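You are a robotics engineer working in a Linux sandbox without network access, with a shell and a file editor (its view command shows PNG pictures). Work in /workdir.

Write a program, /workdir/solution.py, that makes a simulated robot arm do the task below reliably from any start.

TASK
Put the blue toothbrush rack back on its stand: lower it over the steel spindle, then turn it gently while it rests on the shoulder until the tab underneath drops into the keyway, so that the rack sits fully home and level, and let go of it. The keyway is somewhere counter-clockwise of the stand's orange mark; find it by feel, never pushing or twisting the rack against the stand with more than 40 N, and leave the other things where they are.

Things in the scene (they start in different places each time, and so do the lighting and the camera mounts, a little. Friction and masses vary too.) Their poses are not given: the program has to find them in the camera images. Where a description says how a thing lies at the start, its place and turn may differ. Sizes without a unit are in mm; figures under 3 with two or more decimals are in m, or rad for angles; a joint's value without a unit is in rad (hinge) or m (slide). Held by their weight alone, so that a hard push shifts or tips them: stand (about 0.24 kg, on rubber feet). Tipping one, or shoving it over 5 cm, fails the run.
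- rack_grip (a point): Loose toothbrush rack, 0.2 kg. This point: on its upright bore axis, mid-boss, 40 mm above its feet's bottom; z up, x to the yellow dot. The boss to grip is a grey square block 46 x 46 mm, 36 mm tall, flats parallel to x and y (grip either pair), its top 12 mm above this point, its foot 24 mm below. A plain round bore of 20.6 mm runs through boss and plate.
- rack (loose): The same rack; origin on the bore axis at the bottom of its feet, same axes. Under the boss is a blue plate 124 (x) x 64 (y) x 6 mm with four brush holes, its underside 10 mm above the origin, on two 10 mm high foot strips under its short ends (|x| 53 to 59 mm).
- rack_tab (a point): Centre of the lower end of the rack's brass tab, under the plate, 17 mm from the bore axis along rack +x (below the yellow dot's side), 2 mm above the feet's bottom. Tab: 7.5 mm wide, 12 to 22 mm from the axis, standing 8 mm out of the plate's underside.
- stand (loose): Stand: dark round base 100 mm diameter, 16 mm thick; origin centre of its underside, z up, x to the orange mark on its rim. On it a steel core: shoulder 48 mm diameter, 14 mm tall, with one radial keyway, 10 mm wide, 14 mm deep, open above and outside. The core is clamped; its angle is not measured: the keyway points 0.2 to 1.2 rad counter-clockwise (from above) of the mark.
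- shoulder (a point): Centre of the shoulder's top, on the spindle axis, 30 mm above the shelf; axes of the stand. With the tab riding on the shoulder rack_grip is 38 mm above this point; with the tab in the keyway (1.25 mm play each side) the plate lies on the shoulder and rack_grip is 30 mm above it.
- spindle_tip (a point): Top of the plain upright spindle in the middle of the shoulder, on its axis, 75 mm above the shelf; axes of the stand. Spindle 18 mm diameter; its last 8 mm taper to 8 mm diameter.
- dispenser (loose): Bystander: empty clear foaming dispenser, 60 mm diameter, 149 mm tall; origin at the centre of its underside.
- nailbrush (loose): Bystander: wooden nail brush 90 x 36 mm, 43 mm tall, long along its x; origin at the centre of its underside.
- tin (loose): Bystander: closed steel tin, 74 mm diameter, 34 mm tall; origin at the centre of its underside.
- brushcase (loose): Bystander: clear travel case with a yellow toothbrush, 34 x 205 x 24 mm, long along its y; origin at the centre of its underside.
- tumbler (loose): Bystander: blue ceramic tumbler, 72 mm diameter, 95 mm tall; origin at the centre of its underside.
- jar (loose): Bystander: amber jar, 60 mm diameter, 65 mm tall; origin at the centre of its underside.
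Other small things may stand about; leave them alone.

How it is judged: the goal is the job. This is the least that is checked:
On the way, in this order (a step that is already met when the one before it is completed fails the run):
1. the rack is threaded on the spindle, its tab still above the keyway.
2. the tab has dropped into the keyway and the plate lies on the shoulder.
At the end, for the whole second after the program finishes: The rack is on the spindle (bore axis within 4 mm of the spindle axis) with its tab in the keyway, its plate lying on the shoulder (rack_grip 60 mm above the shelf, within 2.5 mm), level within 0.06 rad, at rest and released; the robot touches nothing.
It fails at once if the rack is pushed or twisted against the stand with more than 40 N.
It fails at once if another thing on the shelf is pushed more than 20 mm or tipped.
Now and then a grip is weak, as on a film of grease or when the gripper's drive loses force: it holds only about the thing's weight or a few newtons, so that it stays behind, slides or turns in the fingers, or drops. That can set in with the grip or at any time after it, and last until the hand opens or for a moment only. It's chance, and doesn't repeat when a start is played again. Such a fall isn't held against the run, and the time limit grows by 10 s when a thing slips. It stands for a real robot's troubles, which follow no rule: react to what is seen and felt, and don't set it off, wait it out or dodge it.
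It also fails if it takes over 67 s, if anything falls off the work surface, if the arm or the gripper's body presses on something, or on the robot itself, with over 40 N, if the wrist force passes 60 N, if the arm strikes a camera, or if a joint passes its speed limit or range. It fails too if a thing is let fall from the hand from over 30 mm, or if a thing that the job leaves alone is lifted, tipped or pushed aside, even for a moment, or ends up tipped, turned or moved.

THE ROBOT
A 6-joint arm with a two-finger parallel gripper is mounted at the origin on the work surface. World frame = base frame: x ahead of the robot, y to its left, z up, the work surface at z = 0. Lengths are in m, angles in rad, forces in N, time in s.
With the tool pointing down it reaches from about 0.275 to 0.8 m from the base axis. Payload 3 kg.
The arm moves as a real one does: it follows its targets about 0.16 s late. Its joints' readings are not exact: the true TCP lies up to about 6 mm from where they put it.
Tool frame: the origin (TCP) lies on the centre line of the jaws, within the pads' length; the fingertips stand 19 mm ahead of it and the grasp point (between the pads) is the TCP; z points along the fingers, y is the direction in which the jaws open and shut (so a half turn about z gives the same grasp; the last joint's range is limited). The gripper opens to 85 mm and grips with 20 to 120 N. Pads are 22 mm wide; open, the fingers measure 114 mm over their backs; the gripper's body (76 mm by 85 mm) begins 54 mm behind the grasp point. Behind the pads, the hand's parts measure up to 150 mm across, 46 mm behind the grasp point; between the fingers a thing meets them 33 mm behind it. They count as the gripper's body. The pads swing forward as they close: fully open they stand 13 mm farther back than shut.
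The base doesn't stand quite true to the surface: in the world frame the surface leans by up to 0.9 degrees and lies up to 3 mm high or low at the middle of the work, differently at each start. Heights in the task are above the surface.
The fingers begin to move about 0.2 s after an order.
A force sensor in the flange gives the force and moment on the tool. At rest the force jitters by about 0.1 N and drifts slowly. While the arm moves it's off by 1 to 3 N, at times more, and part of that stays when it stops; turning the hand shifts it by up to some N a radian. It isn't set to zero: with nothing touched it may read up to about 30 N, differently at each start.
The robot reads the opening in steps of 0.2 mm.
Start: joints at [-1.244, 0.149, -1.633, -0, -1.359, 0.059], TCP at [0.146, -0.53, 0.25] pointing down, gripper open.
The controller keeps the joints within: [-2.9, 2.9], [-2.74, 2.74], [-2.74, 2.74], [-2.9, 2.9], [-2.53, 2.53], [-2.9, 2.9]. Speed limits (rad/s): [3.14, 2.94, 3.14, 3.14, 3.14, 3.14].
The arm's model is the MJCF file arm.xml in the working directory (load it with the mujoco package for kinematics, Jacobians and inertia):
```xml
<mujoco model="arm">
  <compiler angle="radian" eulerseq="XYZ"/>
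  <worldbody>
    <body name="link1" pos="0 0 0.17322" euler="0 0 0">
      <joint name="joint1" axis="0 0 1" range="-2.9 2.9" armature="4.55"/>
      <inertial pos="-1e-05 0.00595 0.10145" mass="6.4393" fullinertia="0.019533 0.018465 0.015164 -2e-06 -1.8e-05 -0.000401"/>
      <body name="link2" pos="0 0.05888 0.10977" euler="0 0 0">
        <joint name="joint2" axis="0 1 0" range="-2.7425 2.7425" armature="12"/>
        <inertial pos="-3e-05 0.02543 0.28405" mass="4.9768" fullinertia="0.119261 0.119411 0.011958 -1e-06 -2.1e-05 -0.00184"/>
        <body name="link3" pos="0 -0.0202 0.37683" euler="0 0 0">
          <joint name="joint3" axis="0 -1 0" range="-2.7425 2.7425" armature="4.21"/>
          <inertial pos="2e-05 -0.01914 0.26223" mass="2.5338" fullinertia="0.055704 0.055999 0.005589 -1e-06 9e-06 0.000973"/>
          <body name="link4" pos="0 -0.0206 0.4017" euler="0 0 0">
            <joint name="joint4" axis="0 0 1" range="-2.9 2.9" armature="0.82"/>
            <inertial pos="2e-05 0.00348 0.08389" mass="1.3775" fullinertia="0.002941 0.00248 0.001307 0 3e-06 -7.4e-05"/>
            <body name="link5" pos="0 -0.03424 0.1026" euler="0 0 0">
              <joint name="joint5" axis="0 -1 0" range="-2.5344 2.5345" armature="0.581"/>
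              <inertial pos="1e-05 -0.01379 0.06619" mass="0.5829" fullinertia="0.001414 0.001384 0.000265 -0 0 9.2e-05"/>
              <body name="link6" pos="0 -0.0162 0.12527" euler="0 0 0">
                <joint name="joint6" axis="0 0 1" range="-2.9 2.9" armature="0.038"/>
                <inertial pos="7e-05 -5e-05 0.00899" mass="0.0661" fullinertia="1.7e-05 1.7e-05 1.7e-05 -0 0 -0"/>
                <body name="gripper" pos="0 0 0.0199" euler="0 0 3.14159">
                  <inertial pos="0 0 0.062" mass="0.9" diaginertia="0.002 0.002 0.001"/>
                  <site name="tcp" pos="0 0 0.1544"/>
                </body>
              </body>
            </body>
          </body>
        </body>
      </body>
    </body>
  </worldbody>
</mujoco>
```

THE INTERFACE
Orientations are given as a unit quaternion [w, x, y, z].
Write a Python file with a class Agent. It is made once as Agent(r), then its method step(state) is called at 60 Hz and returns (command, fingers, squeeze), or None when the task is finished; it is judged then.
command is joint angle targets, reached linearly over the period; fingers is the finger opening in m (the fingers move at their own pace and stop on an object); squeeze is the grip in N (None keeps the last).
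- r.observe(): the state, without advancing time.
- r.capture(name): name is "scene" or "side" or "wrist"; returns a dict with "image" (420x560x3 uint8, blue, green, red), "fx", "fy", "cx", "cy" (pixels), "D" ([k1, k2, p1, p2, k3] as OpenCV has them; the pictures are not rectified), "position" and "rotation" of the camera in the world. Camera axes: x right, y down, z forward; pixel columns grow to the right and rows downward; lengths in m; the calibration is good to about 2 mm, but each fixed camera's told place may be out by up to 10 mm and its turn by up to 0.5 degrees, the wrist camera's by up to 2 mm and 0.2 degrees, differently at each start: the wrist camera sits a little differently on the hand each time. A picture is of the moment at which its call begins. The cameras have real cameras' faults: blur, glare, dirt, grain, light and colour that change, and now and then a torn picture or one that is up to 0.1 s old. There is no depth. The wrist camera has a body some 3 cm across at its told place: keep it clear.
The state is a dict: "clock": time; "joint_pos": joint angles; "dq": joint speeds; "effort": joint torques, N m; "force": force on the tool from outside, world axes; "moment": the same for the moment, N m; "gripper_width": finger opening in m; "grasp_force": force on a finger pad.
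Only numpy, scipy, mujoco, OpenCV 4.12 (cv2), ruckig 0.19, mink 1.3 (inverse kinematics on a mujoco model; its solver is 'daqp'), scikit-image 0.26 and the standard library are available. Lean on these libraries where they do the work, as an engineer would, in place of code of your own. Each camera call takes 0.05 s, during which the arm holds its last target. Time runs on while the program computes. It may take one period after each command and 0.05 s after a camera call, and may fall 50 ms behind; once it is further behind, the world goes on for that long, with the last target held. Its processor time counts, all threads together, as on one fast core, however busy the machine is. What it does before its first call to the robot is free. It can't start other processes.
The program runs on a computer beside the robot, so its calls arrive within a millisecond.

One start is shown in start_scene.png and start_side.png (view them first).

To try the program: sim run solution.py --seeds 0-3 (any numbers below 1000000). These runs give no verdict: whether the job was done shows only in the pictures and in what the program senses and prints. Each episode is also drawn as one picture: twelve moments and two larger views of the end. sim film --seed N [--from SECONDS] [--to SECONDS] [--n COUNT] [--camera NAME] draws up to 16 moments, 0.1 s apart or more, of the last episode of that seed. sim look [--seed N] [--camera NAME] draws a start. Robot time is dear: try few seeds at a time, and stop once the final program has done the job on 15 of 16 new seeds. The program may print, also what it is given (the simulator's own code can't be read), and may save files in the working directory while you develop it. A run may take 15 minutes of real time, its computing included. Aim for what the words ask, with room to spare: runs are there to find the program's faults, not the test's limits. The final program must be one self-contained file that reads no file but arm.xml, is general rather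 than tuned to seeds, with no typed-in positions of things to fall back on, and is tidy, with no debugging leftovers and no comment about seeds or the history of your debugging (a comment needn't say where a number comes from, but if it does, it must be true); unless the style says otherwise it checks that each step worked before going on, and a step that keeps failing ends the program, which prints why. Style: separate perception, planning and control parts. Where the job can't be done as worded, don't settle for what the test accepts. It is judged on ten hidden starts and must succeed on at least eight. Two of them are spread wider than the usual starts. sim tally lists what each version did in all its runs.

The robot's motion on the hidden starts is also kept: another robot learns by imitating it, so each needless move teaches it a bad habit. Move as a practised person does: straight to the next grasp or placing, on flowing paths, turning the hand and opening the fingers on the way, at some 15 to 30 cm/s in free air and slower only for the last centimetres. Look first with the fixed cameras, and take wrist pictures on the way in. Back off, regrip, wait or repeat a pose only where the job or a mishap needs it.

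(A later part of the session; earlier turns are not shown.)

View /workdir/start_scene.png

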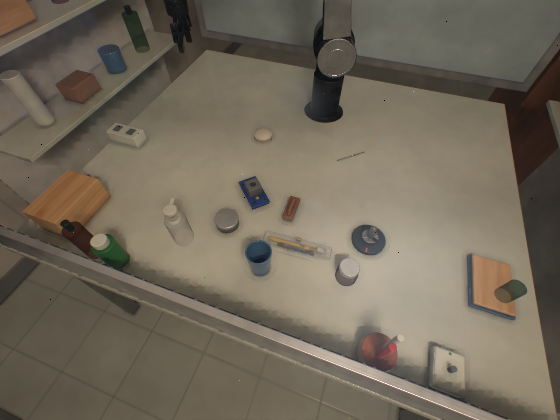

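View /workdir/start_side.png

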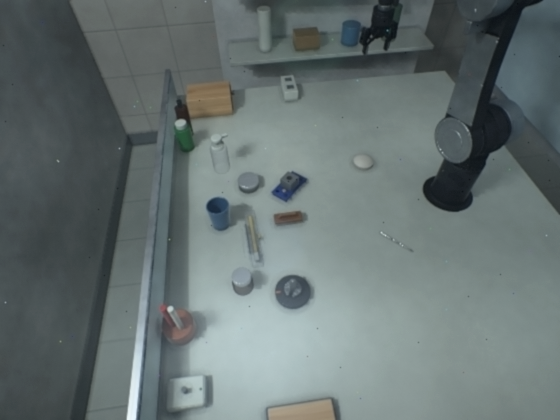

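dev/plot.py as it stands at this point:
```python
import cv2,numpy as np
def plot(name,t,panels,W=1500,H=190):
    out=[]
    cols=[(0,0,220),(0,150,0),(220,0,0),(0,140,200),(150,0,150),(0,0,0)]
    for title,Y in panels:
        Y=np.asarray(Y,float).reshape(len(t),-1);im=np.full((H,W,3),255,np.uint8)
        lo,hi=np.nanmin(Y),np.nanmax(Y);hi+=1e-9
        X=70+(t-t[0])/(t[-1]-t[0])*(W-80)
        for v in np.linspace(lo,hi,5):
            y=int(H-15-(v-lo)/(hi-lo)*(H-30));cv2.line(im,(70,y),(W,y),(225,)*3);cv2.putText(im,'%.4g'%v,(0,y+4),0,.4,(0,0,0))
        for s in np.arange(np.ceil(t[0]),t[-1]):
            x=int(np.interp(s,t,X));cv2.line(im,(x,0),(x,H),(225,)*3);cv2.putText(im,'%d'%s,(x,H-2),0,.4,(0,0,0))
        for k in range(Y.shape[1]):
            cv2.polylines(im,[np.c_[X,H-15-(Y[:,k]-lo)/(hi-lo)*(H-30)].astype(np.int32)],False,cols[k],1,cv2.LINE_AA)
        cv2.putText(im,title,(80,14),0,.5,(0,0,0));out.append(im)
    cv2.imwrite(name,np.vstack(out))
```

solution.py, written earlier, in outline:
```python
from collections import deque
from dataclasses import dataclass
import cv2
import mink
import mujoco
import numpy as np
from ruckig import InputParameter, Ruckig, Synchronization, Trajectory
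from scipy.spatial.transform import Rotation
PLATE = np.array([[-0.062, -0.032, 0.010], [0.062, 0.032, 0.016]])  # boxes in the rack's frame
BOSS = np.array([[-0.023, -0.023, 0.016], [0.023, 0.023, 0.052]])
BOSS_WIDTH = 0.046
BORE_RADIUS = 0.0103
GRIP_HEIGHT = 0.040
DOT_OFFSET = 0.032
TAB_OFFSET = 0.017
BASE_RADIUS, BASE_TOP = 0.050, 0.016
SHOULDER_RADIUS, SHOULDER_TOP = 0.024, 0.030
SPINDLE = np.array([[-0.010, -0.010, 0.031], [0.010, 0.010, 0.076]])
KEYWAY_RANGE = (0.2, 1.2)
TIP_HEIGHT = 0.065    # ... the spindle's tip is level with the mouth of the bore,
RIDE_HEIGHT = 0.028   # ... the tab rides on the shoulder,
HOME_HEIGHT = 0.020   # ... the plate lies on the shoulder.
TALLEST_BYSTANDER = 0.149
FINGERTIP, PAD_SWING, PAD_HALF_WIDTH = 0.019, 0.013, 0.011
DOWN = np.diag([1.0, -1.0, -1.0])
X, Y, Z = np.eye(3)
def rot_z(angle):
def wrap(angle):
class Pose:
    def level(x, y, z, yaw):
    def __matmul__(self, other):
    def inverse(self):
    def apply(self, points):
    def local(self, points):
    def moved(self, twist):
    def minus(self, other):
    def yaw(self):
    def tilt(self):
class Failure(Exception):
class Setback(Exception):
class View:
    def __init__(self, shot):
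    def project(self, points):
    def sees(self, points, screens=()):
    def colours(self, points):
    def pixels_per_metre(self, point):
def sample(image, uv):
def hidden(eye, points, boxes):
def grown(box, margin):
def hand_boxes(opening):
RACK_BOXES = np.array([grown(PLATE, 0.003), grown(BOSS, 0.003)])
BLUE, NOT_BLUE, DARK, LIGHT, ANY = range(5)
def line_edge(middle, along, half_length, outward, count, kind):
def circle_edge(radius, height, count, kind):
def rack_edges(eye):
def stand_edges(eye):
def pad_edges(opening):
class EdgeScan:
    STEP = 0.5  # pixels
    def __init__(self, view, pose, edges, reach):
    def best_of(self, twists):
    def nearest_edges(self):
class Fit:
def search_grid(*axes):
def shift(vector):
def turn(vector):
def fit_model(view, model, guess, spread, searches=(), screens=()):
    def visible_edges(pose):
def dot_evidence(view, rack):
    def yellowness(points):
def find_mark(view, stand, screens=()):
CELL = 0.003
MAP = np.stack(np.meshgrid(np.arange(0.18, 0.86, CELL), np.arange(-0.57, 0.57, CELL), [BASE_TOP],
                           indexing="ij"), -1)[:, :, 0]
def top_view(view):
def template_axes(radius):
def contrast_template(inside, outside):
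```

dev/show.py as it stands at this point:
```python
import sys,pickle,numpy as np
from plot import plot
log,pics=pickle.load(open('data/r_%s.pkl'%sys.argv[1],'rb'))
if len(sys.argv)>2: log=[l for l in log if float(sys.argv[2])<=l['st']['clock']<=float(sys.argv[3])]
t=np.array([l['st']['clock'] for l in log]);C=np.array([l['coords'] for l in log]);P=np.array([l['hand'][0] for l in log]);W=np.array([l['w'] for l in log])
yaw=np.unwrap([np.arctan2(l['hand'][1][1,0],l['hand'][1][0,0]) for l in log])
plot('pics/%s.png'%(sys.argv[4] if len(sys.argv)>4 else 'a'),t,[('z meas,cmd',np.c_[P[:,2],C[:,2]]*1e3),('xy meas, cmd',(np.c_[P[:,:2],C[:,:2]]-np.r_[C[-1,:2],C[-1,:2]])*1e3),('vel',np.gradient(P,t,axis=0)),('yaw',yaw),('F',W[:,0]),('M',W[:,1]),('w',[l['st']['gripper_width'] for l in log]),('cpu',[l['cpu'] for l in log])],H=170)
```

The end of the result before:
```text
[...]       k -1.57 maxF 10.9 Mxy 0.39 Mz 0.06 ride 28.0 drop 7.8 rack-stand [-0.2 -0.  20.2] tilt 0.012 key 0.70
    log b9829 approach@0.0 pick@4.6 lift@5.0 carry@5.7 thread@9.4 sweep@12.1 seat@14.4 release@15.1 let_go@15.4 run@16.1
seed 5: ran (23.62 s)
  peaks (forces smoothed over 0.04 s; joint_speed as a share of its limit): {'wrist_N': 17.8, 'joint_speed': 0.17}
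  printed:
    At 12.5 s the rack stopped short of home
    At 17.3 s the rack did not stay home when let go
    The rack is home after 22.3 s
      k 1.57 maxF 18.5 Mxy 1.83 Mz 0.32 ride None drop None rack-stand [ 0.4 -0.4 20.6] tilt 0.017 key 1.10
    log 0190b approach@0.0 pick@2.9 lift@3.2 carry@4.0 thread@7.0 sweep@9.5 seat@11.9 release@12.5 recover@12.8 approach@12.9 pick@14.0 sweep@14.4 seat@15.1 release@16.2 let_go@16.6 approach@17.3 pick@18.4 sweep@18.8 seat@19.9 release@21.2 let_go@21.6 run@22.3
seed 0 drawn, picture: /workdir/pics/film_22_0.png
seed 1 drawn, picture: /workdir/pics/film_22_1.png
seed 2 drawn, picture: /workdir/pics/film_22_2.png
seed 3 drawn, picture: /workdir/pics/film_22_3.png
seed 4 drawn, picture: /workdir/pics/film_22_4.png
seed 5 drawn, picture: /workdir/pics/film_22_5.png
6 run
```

```bash
cd /workdir; wc -l solution.py; python dev/show.py 0190b 9 22.3 a; python dev/show.py b9829 0 17 b
cat > dev/tr.py <<'E'
import sys;sys.path.insert(0,'/workdir')
from solution import *
import pickle
np.set_printoptions(precision=1,suppress=True,linewidth=200)
log,pics=pickle.load(open('data/r_%s.pkl'%sys.argv[1],'rb'));t=np.array([l['st']['clock'] for l in log])
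a,b=map(float,sys.argv[2:4]);ims=[]
for n,p,st in pics:
    if not a<=st['clock']<=b: continue
    l=log[np.searchsorted(t,st['clock'])]
    eu=lambda R:Rotation.from_matrix(R).as_euler('xyz',True)
    print('%.2f'%st['clock'],n,l['ph'],'hand',l['hand'][0]*1e3,'w %.1f'%(st['gripper_width']*1e3),*(('held',l['held'][0]*1e3,eu(DOWN@l['held'][1]),'stand',l['stand']*1e3) if l['held'] else ('rack',l['rack'][0]*1e3,eu(l['rack'][1]))))
    im=p['image'].copy();cv2.putText(im,'%.2f'%st['clock'],(5,25),0,.8,(0,0,255),2);ims.append(cv2.resize(im,None,fx=.7,fy=.7,interpolation=cv2.INTER_AREA))
ims=ims[:25];ims+=[ims[0]*0]*(-len(ims)%5)
cv2.imwrite('pics/c.png',np.vstack([np.hstack(ims[i:i+5]) for i in range(0,len(ims),5)]))
E
python dev/tr.py aad7c 3 8;python dev/tr.py 0190b 3 23; python dev/tr.py b9829 5.5 9.5
```

View /workdir/pics/a.png

View /workdir/pics/c.png

```text
1287 solution.py
3.77 wrist lift hand [ 482.6 -162.9   36. ] w 45.6 held [-0.2 -0.3 41.2] [-0.4 -0.1 90. ] stand [435.8 226.6  -0.1]
4.00 wrist lift hand [ 479.5 -162.1   75.5] w 45.6 held [ 0.1 -0.2 41.6] [-0.8 -0.1 90. ] stand [435.8 226.6  -0.1]
4.42 wrist carry hand [ 480.5 -160.7  166.1] w 45.2 held [ 0.1 -0.2 41.6] [-0.8 -0.1 90. ] stand [435.8 226.6  -0.1]
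4.53 wrist carry hand [ 478.3 -152.9  185.9] w 45.2 held [ 1.4 -0.1 47.8] [-2.3 -0.1 90.2] stand [435.8 226.6  -0.1]
4.95 wrist carry hand [472.4 -75.8 207.8] w 45.2 held [ 1.4 -0.1 47.8] [-2.4 -0.1 90.2] stand [435.8 226.6  -0.1]
5.38 wrist carry hand [463.1  17.2 211.7] w 45.2 held [ 1.3 -0.2 47.7] [-2.1 -0.1 90. ] stand [435.8 226.6  -0.1]
5.63 wrist carry hand [456.7  71.4 211.6] w 45.2 held [ 1.1 -0.2 47.8] [-2.1 -0.1 90. ] stand [435.8 226.6  -0.1]
5.83 wrist carry hand [447.9 113.6 211.3] w 45.2 held [ 1.1 -0.2 47.8] [-2.1 -0.2 90.1] stand [435.8 226.6  -0.1]
6.03 wrist carry hand [443.1 156.6 211.7] w 45.2 held [ 1.2 -0.1 47.7] [-2.2 -0.2 90.1] stand [435.8 226.6  -0.1]
6.23 wrist carry hand [438.6 197.  211.6] w 45.2 held [ 1.3 -0.1 47.7] [-2.3 -0.1 90.2] stand [435.8 226.6  -0.1]
6.43 wrist carry hand [434.  218.9 211.3] w 45.2 held [ 1.4 -0.1 47.6] [-2.3 -0.1 90.2] stand [428.4 224.8  -5.2]
6.63 wrist carry hand [433.4 223.8 211.2] w 45.2 held [ 1.4 -0.1 47.5] [-2.3 -0.1 90.2] stand [428.5 224.9  -6.1]
6.83 wrist carry hand [434.7 226.2 208. ] w 45.2 held [ 1.4 -0.1 47.5] [-2.3 -0.1 90.2] stand [428.6 225.   -6.8]
7.03 wrist run hand [430.3 225.4 179.1] w 45.2 held [ 1.4 -0.1 47.5] [-2.3 -0.1 90.2] stand [428.5 225.   -6.8]
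3.62 wrist lift hand [ 514.5 -277.4   35.1] w 45.6 held [-0.6 -0.7 41.2] [  0.1   0.7 -90. ] stand [584.9 242.3  -0. ]
3.83 wrist lift hand [ 511.8 -276.1   72.3] w 45.6 held [-0.5 -0.7 41.2] [  0.3   0.7 -90. ] stand [584.9 242.3  -0. ]
4.27 wrist carry hand [ 514.1 -275.2  167. ] w 45.6 held [-0.6 -0.7 41.2] [  0.3   0.6 -90. ] stand [584.9 242.3  -0. ]
4.70 wrist carry hand [ 531.8 -203.8  208. ] w 45.6 held [-0.7 -0.7 41.2] [  0.1   0.7 -90.1] stand [584.9 242.3  -0. ]
5.13 wrist carry hand [543.7 -83.3 208.3] w 45.6 held [-0.6 -0.7 41.1] [  0.1   0.7 -90.2] stand [584.9 242.3  -0. ]
5.57 wrist carry hand [554.7  36.6 209.4] w 45.6 held [-0.6 -0.7 41. ] [ -0.    0.7 -90.1] stand [583.4 243.5   1.7]
5.77 wrist carry hand [562.3  91.9 209.6] w 45.6 held [-0.5 -0.6 40.9] [ -0.    0.7 -90.1] stand [582.9 244.6  -0.1]
5.97 wrist carry hand [568.  147.2 209.7] w 45.6 held [-0.5 -0.6 40.8] [ -0.2   0.7 -90.1] stand [582.4 245.5  -2.2]
6.17 wrist carry hand [573.5 199.9 209.8] w 45.6 held [-0.5 -0.6 40.8] [ -0.2   0.7 -90.1] stand [582.5 245.6  -2.3]
6.37 wrist carry hand [577.6 234.6 202.2] w 45.6 held [-0.4 -0.6 40.8] [ -0.1   0.7 -90.1] stand [582.3 245.4  -2.5]
6.57 wrist carry hand [584.7 246.2 173.2] w 45.6 held [-0.4 -0.6 40.7] [ -0.1   0.7 -90.1] stand [582.1 245.4  -2.5]
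6.77 wrist carry hand [584.7 246.3 136.3] w 45.6 held [-0.4 -0.6 40.8] [ -0.1   0.7 -90. ] stand [581.9 245.3  -2.6]
6.97 wrist carry hand [583.1 245.5 119.6] w 45.6 held [-0.3 -0.6 40.8] [ -0.    0.7 -90. ] stand [581.9 245.3  -2.7]
7.95 wrist thread hand [582.2 246.   92.9] w 45.6 held [-0.3 -0.6 40.8] [  0.    0.7 -90. ] stand [581.9 245.3  -2.7]
8.37 wrist thread hand [582.2 245.9  81.9] w 45.6 held [-0.3 -0.6 40.9] [  0.1   0.7 -90. ] stand [581.9 245.3  -2.7]
9.13 wrist thread hand [582.2 246.   69. ] w 45.6 held [-0.3 -0.6 40.9] [  0.1   0.7 -90. ] stand [581.9 245.3  -2.7]
12.48 wrist release hand [582.5 246.1  66.9] w 45.6 rack [582.1 245.7  26. ] [ 0.2  0.6 17.3]
12.88 wrist recover hand [581.1 245.4  65.6] w 66.0 rack [582.1 245.7  26. ] [ 0.2  0.6 17.3]
12.95 wrist approach hand [581.1 245.3  65.6] w 67.9 rack [584.2 246.1  24.5] [ 0.4 -5.8 16.8]
13.23 wrist approach hand [579.9 244.8  65.8] w 67.9 rack [584.2 246.1  24.5] [ 0.4 -5.8 16.8]
14.53 wrist sweep hand [580.4 244.8  64.8] w 45.4 held [ 0.  -0.1 40.5] [  0.   0. -90.] stand [581.9 245.3  -2.7]
16.25 wrist release hand [580.1 245.6  64.4] w 45.6 rack [583.8 247.1  24.1] [ 0.3 -5.8 20.2]
16.80 wrist let_go hand [579.5 245.3  63.8] w 67.9 rack [583.8 246.6  24.6] [ 1.  -5.7 20.5]
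17.03 wrist let_go hand [575.4 243.3  82.1] w 67.9 rack [583.8 246.5  24.5] [ 1.1 -5.6 20.4]
17.27 wrist let_go hand [580.1 244.5 118.9] w 68.1 rack [583.9 246.4  24.4] [ 1.  -5.6 20.4]
17.33 wrist approach hand [580.3 244.3 123. ] w 68.1 rack [584.  246.3  24.5] [ 0.5 -5.6 20.4]
17.62 wrist approach hand [580.1 244.  125.3] w 68.1 rack [584.  246.3  24.5] [ 0.5 -5.6 20.4]
17.90 wrist approach hand [581.  244.8 126.9] w 68.1 rack [584.  246.4  24.5] [ 0.6 -5.6 20.4]
20.50 wrist seat hand [579.8 243.4  62.1] w 45.6 held [ 0.2 -0.1 40.4] [  0.2  -0.  -90. ] stand [581.9 245.3  -2.7]
20.92 wrist seat hand [581.5 244.1  62.2] w 45.6 held [ 0.3 -0.  40.4] [  0.4   0.  -90. ] stand [581.9 245.3  -2.7]
21.23 wrist release hand [581.1 243.4  60.5] w 45.6 rack [584.  246.4  20.3] [ 1.  -5.9 37. ]
21.78 wrist let_go hand [580.  242.4  59.3] w 67.9 rack [582.1 245.   18. ] [ 1.  -0.1 37. ]
22.02 wrist let_go hand [574.6 240.1  72.6] w 67.9 rack [582.1 245.   17.9] [ 1.1 -0.2 37.1]
22.25 wrist let_go hand [579.5 242.9 111.4] w 68.1 rack [582.3 244.9  17.9] [ 0.9 -0.1 37.1]
5.57 wrist lift hand [566.  265.3  87. ] w 45.6 held [ 0.7 -0.8 40.8] [-0.4 -0.8 90. ] stand [ 477.5 -253.7    0. ]
5.98 wrist carry hand [564.1 264.2 176.1] w 45.6 held [ 0.8 -0.7 40.6] [-0.4 -0.8 90. ] stand [ 477.5 -253.7    0. ]
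6.40 wrist carry hand [553.  208.7 205.7] w 45.6 held [ 0.8 -0.7 40.7] [-0.5 -0.8 90. ] stand [ 477.5 -253.7    0. ]
6.83 wrist carry hand [540.7 131.1 206.1] w 45.6 held [ 0.8 -0.7 40.7] [-0.6 -0.7 89.9] stand [ 477.5 -253.7    0. ]
7.27 wrist carry hand [529.   53.8 206.4] w 45.6 held [ 1.  -0.7 40.6] [-0.6 -0.7 89.9] stand [ 477.5 -253.7    0. ]
7.70 wrist carry hand [517.4 -23.5 206.4] w 45.6 held [ 1.1 -0.6 40.4] [-0.7 -0.8 89.8] stand [ 484.  -249.7   -0.2]
8.10 wrist carry hand [506.7 -94.6 206.4] w 45.6 held [ 1.  -0.6 40.4] [-0.7 -0.8 89.8] stand [ 484.  -249.2   -0.1]
8.30 wrist carry hand [ 499.9 -129.3  206.6] w 45.6 held [ 0.9 -0.6 40.4] [-0.5 -0.7 89.8] stand [ 484.2 -248.8    0.4]
8.50 wrist carry hand [ 496.3 -164.5  207. ] w 45.6 held [ 0.8 -0.6 40.4] [-0.4 -0.7 89.8] stand [ 484.2 -248.8    0.6]
8.70 wrist carry hand [ 492.7 -199.8  207. ] w 45.6 held [ 0.8 -0.6 40.4] [-0.3 -0.7 89.8] stand [ 484.1 -248.9    0.4]
8.90 wrist carry hand [ 488.  -229.   200.8] w 45.6 held [ 0.9 -0.6 40.4] [-0.4 -0.7 89.9] stand [ 484.  -248.8    0.5]
9.10 wrist carry hand [ 489.1 -243.   175.2] w 45.6 held [ 0.9 -0.6 40.4] [-0.4 -0.8 90. ] stand [ 483.9 -248.6    0.8]
9.30 wrist carry hand [ 486.7 -244.6  139.1] w 45.6 held [ 1.  -0.5 40.4] [-0.6 -0.8 90. ] stand [ 483.8 -248.5    1. ]
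```

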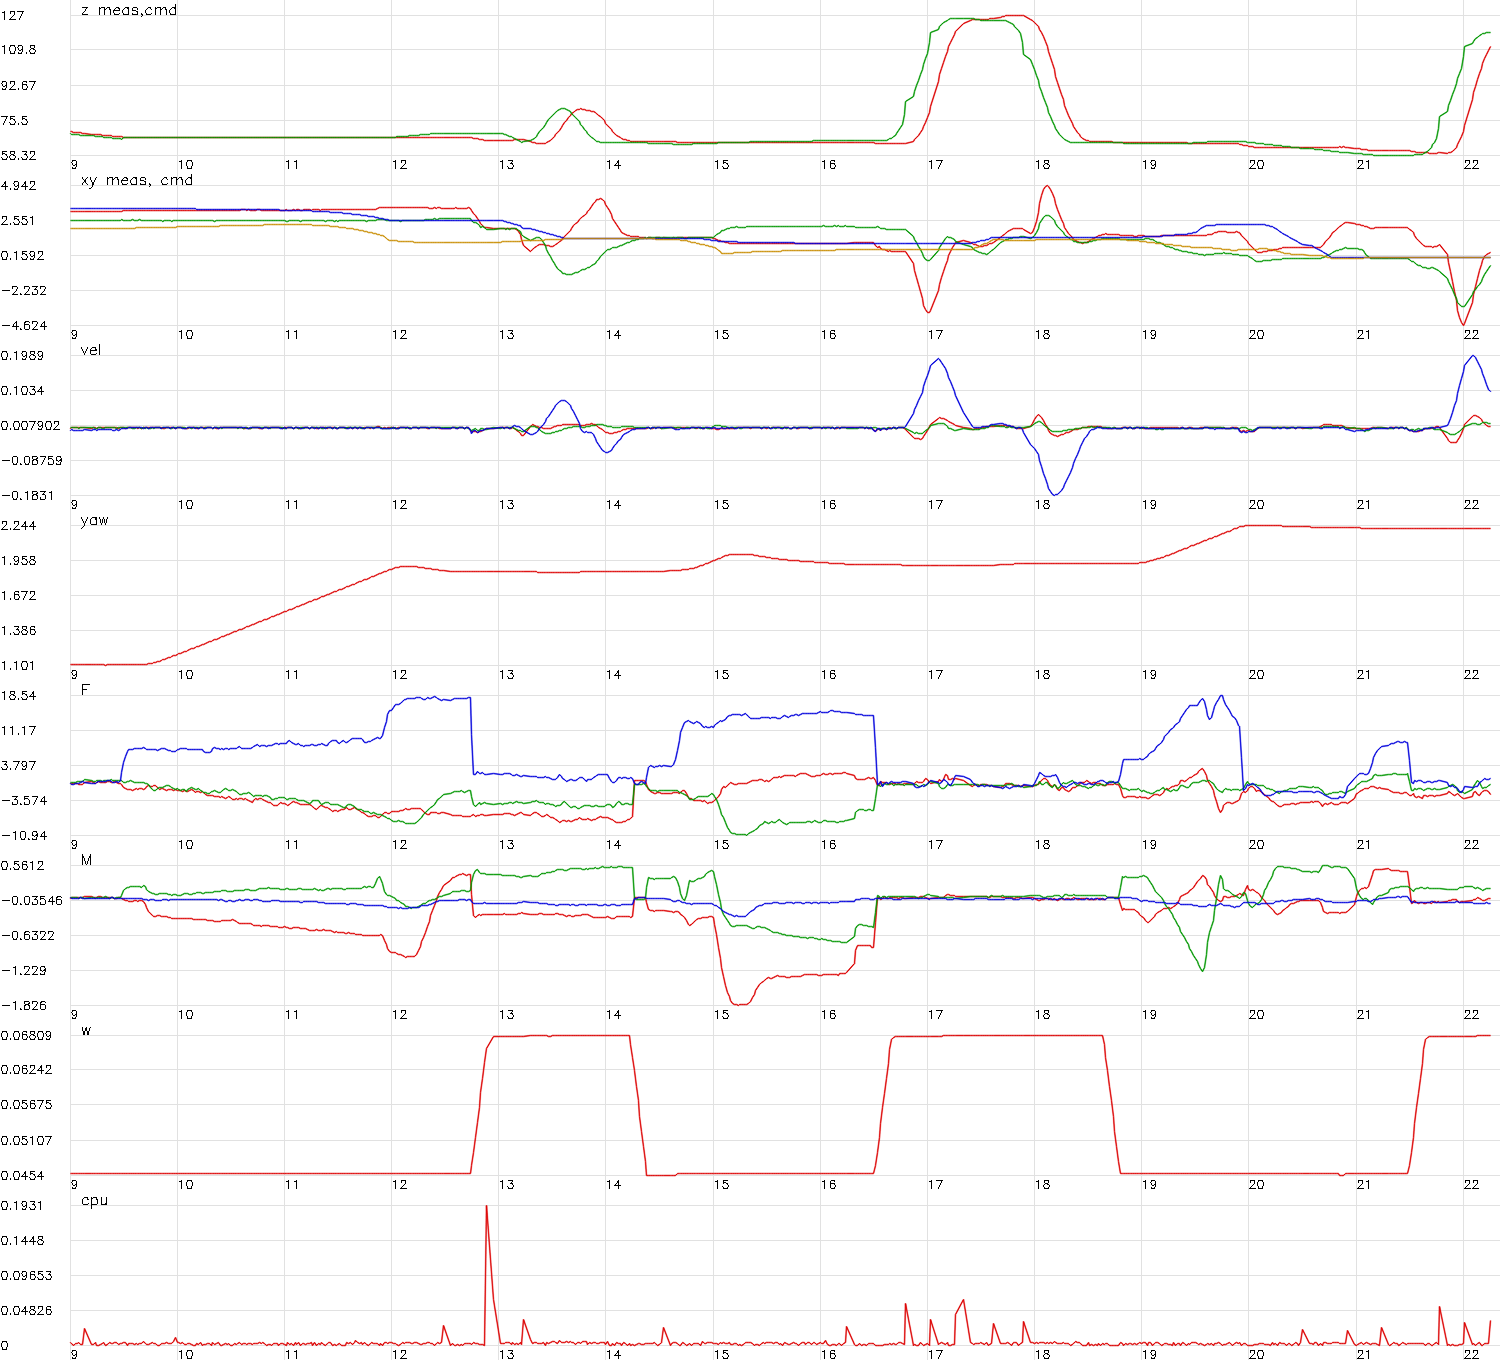

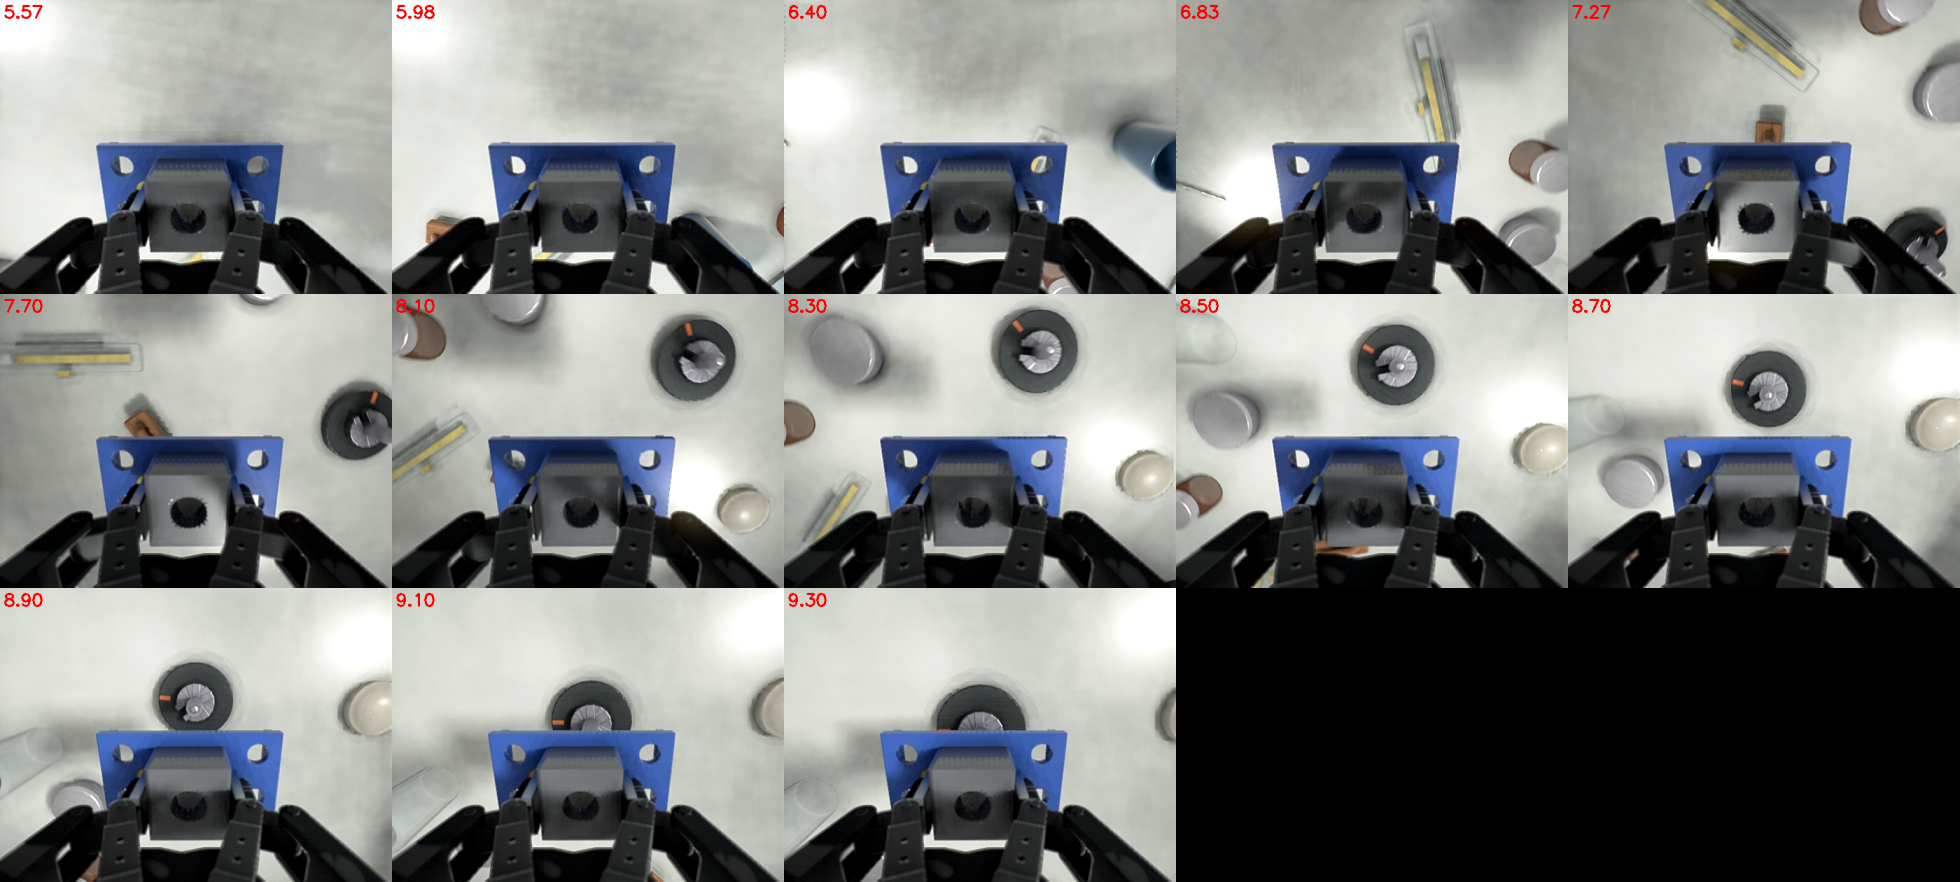

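```bash
cd /workdir; cat > dev/drift.py <<'E'
import pickle,glob,numpy as np
from plot import plot
np.set_printoptions(precision=2,suppress=True,linewidth=200)
for f in sorted(glob.glob('data/r_*')):
    log,pics=pickle.load(open(f,'rb'))
    t=np.array([l['st']['clock'] for l in log]);ph=np.array([l['ph'] for l in log]);R=np.array([l['hand'][1] for l in log]);Q=np.array([l['st']['joint_pos'] for l in log])
    Ww=np.array([[l['st']['force'],l['st']['moment']] for l in log]);Wt=(Ww@R).reshape(-1,6);Ww=Ww.reshape(-1,6)
    if 'let_go' not in ph: continue
    i0=np.where(ph=='thread')[0][20:40];i1=np.where(ph=='let_go')[0][:8];ip=np.where(ph=='pick')[0][2:12]
    d=lambda A,a,b:A[b].mean(0)-A[a].mean(0)
    print(f,'bias',Wt[ip].mean(0));s=np.arange(1,6)
    print('  approach dq6 %.2f'%d(Q,s,ip)[5],'tool',d(Wt,s,ip),'world',d(Ww,s,ip))
    print('  carry    dq6 %.2f'%d(Q,ip,i0)[5],'tool',d(Wt,ip,i0)-[0,0,2,0,0,0],'world',d(Ww,ip,i0))
    print('  sweep    dq6 %.2f'%d(Q,i0,i1)[5],'tool',d(Wt,i0,i1)+[0,0,2,0,0,0],'world',d(Ww,i0,i1))
E
python dev/drift.py; python dev/show.py 6806f 7.5 15.2 a;  python dev/show.py b301a 4 13 b
```

View /workdir/pics/a.png

```text
data/r_0190b.pkl bias [-1.96 11.    1.2  -0.69 -0.13 -0.32]
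  approach dq6 -0.59 tool [-8.22 10.44 -0.04 -0.62 -0.54 -0.52] world [-2.01 -4.95  0.05 -0.29  0.1   0.52]
  carry    dq6 -0.11 tool [-10.32  -3.75  -0.18   0.22  -0.59  -0.24] world [ 1.77 -3.09 -1.83 -0.15 -0.15  0.24]
  sweep    dq6 -0.81 tool [-2.42 -8.82 -0.02  0.61 -0.18  0.11] world [ 2.73 -0.09  1.81 -0.07 -0.09 -0.2 ]
data/r_6806f.pkl bias [ 3.33  0.29  7.3   0.11 -0.   -0.05]
  approach dq6 2.51 tool [ 1.64 -0.5  -0.3  -0.01 -0.01 -0.02] world [-1.43 -1.    0.29 -0.07  0.01  0.02]
  carry    dq6 -0.84 tool [ 0.35 -0.78  0.3  -0.   -0.02 -0.  ] world [ 0.54 -0.68 -2.29  0.02 -0.01  0.  ]
  sweep    dq6 -0.83 tool [-1.93  0.96  0.02  0.01  0.02  0.03] world [ 1.4   1.72  1.98  0.08 -0.   -0.03]
data/r_6dbec.pkl bias [-4.72 -5.33  9.02  0.1  -0.17 -0.06]
  approach dq6 2.03 tool [-0.41 -1.19  0.22  0.04  0.   -0.01] world [ 2.71 -0.79 -0.21 -0.02 -0.1   0.01]
  carry    dq6 -2.33 tool [-5.08  5.55 -0.35 -0.19 -0.2  -0.03] world [-15.09  -6.75  -1.67  -0.33   0.45   0.03]
  sweep    dq6 -1.15 tool [-4.84 -3.36 -0.15  0.12 -0.16 -0.05] world [  3.37 -11.37   2.15  -0.34  -0.2    0.05]
data/r_b301a.pkl bias [ 8.44  0.3   2.56  0.    0.02 -0.03]
  approach dq6 2.02 tool [ 3.26 -0.39  0.36 -0.    0.03 -0.02] world [-6.87 -0.59 -0.36 -0.03  0.01  0.02]
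  carry    dq6 0.10 tool [-1.9   0.68 -0.45 -0.01 -0.01  0.01] world [ 4.43 -0.61 -1.54  0.01 -0.   -0.01]
  sweep    dq6 -0.17 tool [-0.72 -0.19  0.03  0.01 -0.01  0.  ] world [ 1.27  0.52  1.97  0.01 -0.01 -0.  ]
data/r_b9829.pkl bias [ 4.49  5.26  1.99 -0.14  0.15 -0.08]
  approach dq6 -1.83 tool [ 5.57 -1.06  0.08  0.05  0.17 -0.03] world [ 7.62  7.44 -0.07  0.24 -0.19  0.03]
  carry    dq6 3.27 tool [-3.97  2.14  0.07 -0.09 -0.13  0.01] world [-8.37 -4.79 -2.08 -0.15  0.23 -0.01]
  sweep    dq6 -0.72 tool [-1.53 -1.55 -0.81  0.05 -0.04  0.03] world [ 1.32 -3.2   2.81 -0.1  -0.05 -0.03]
```

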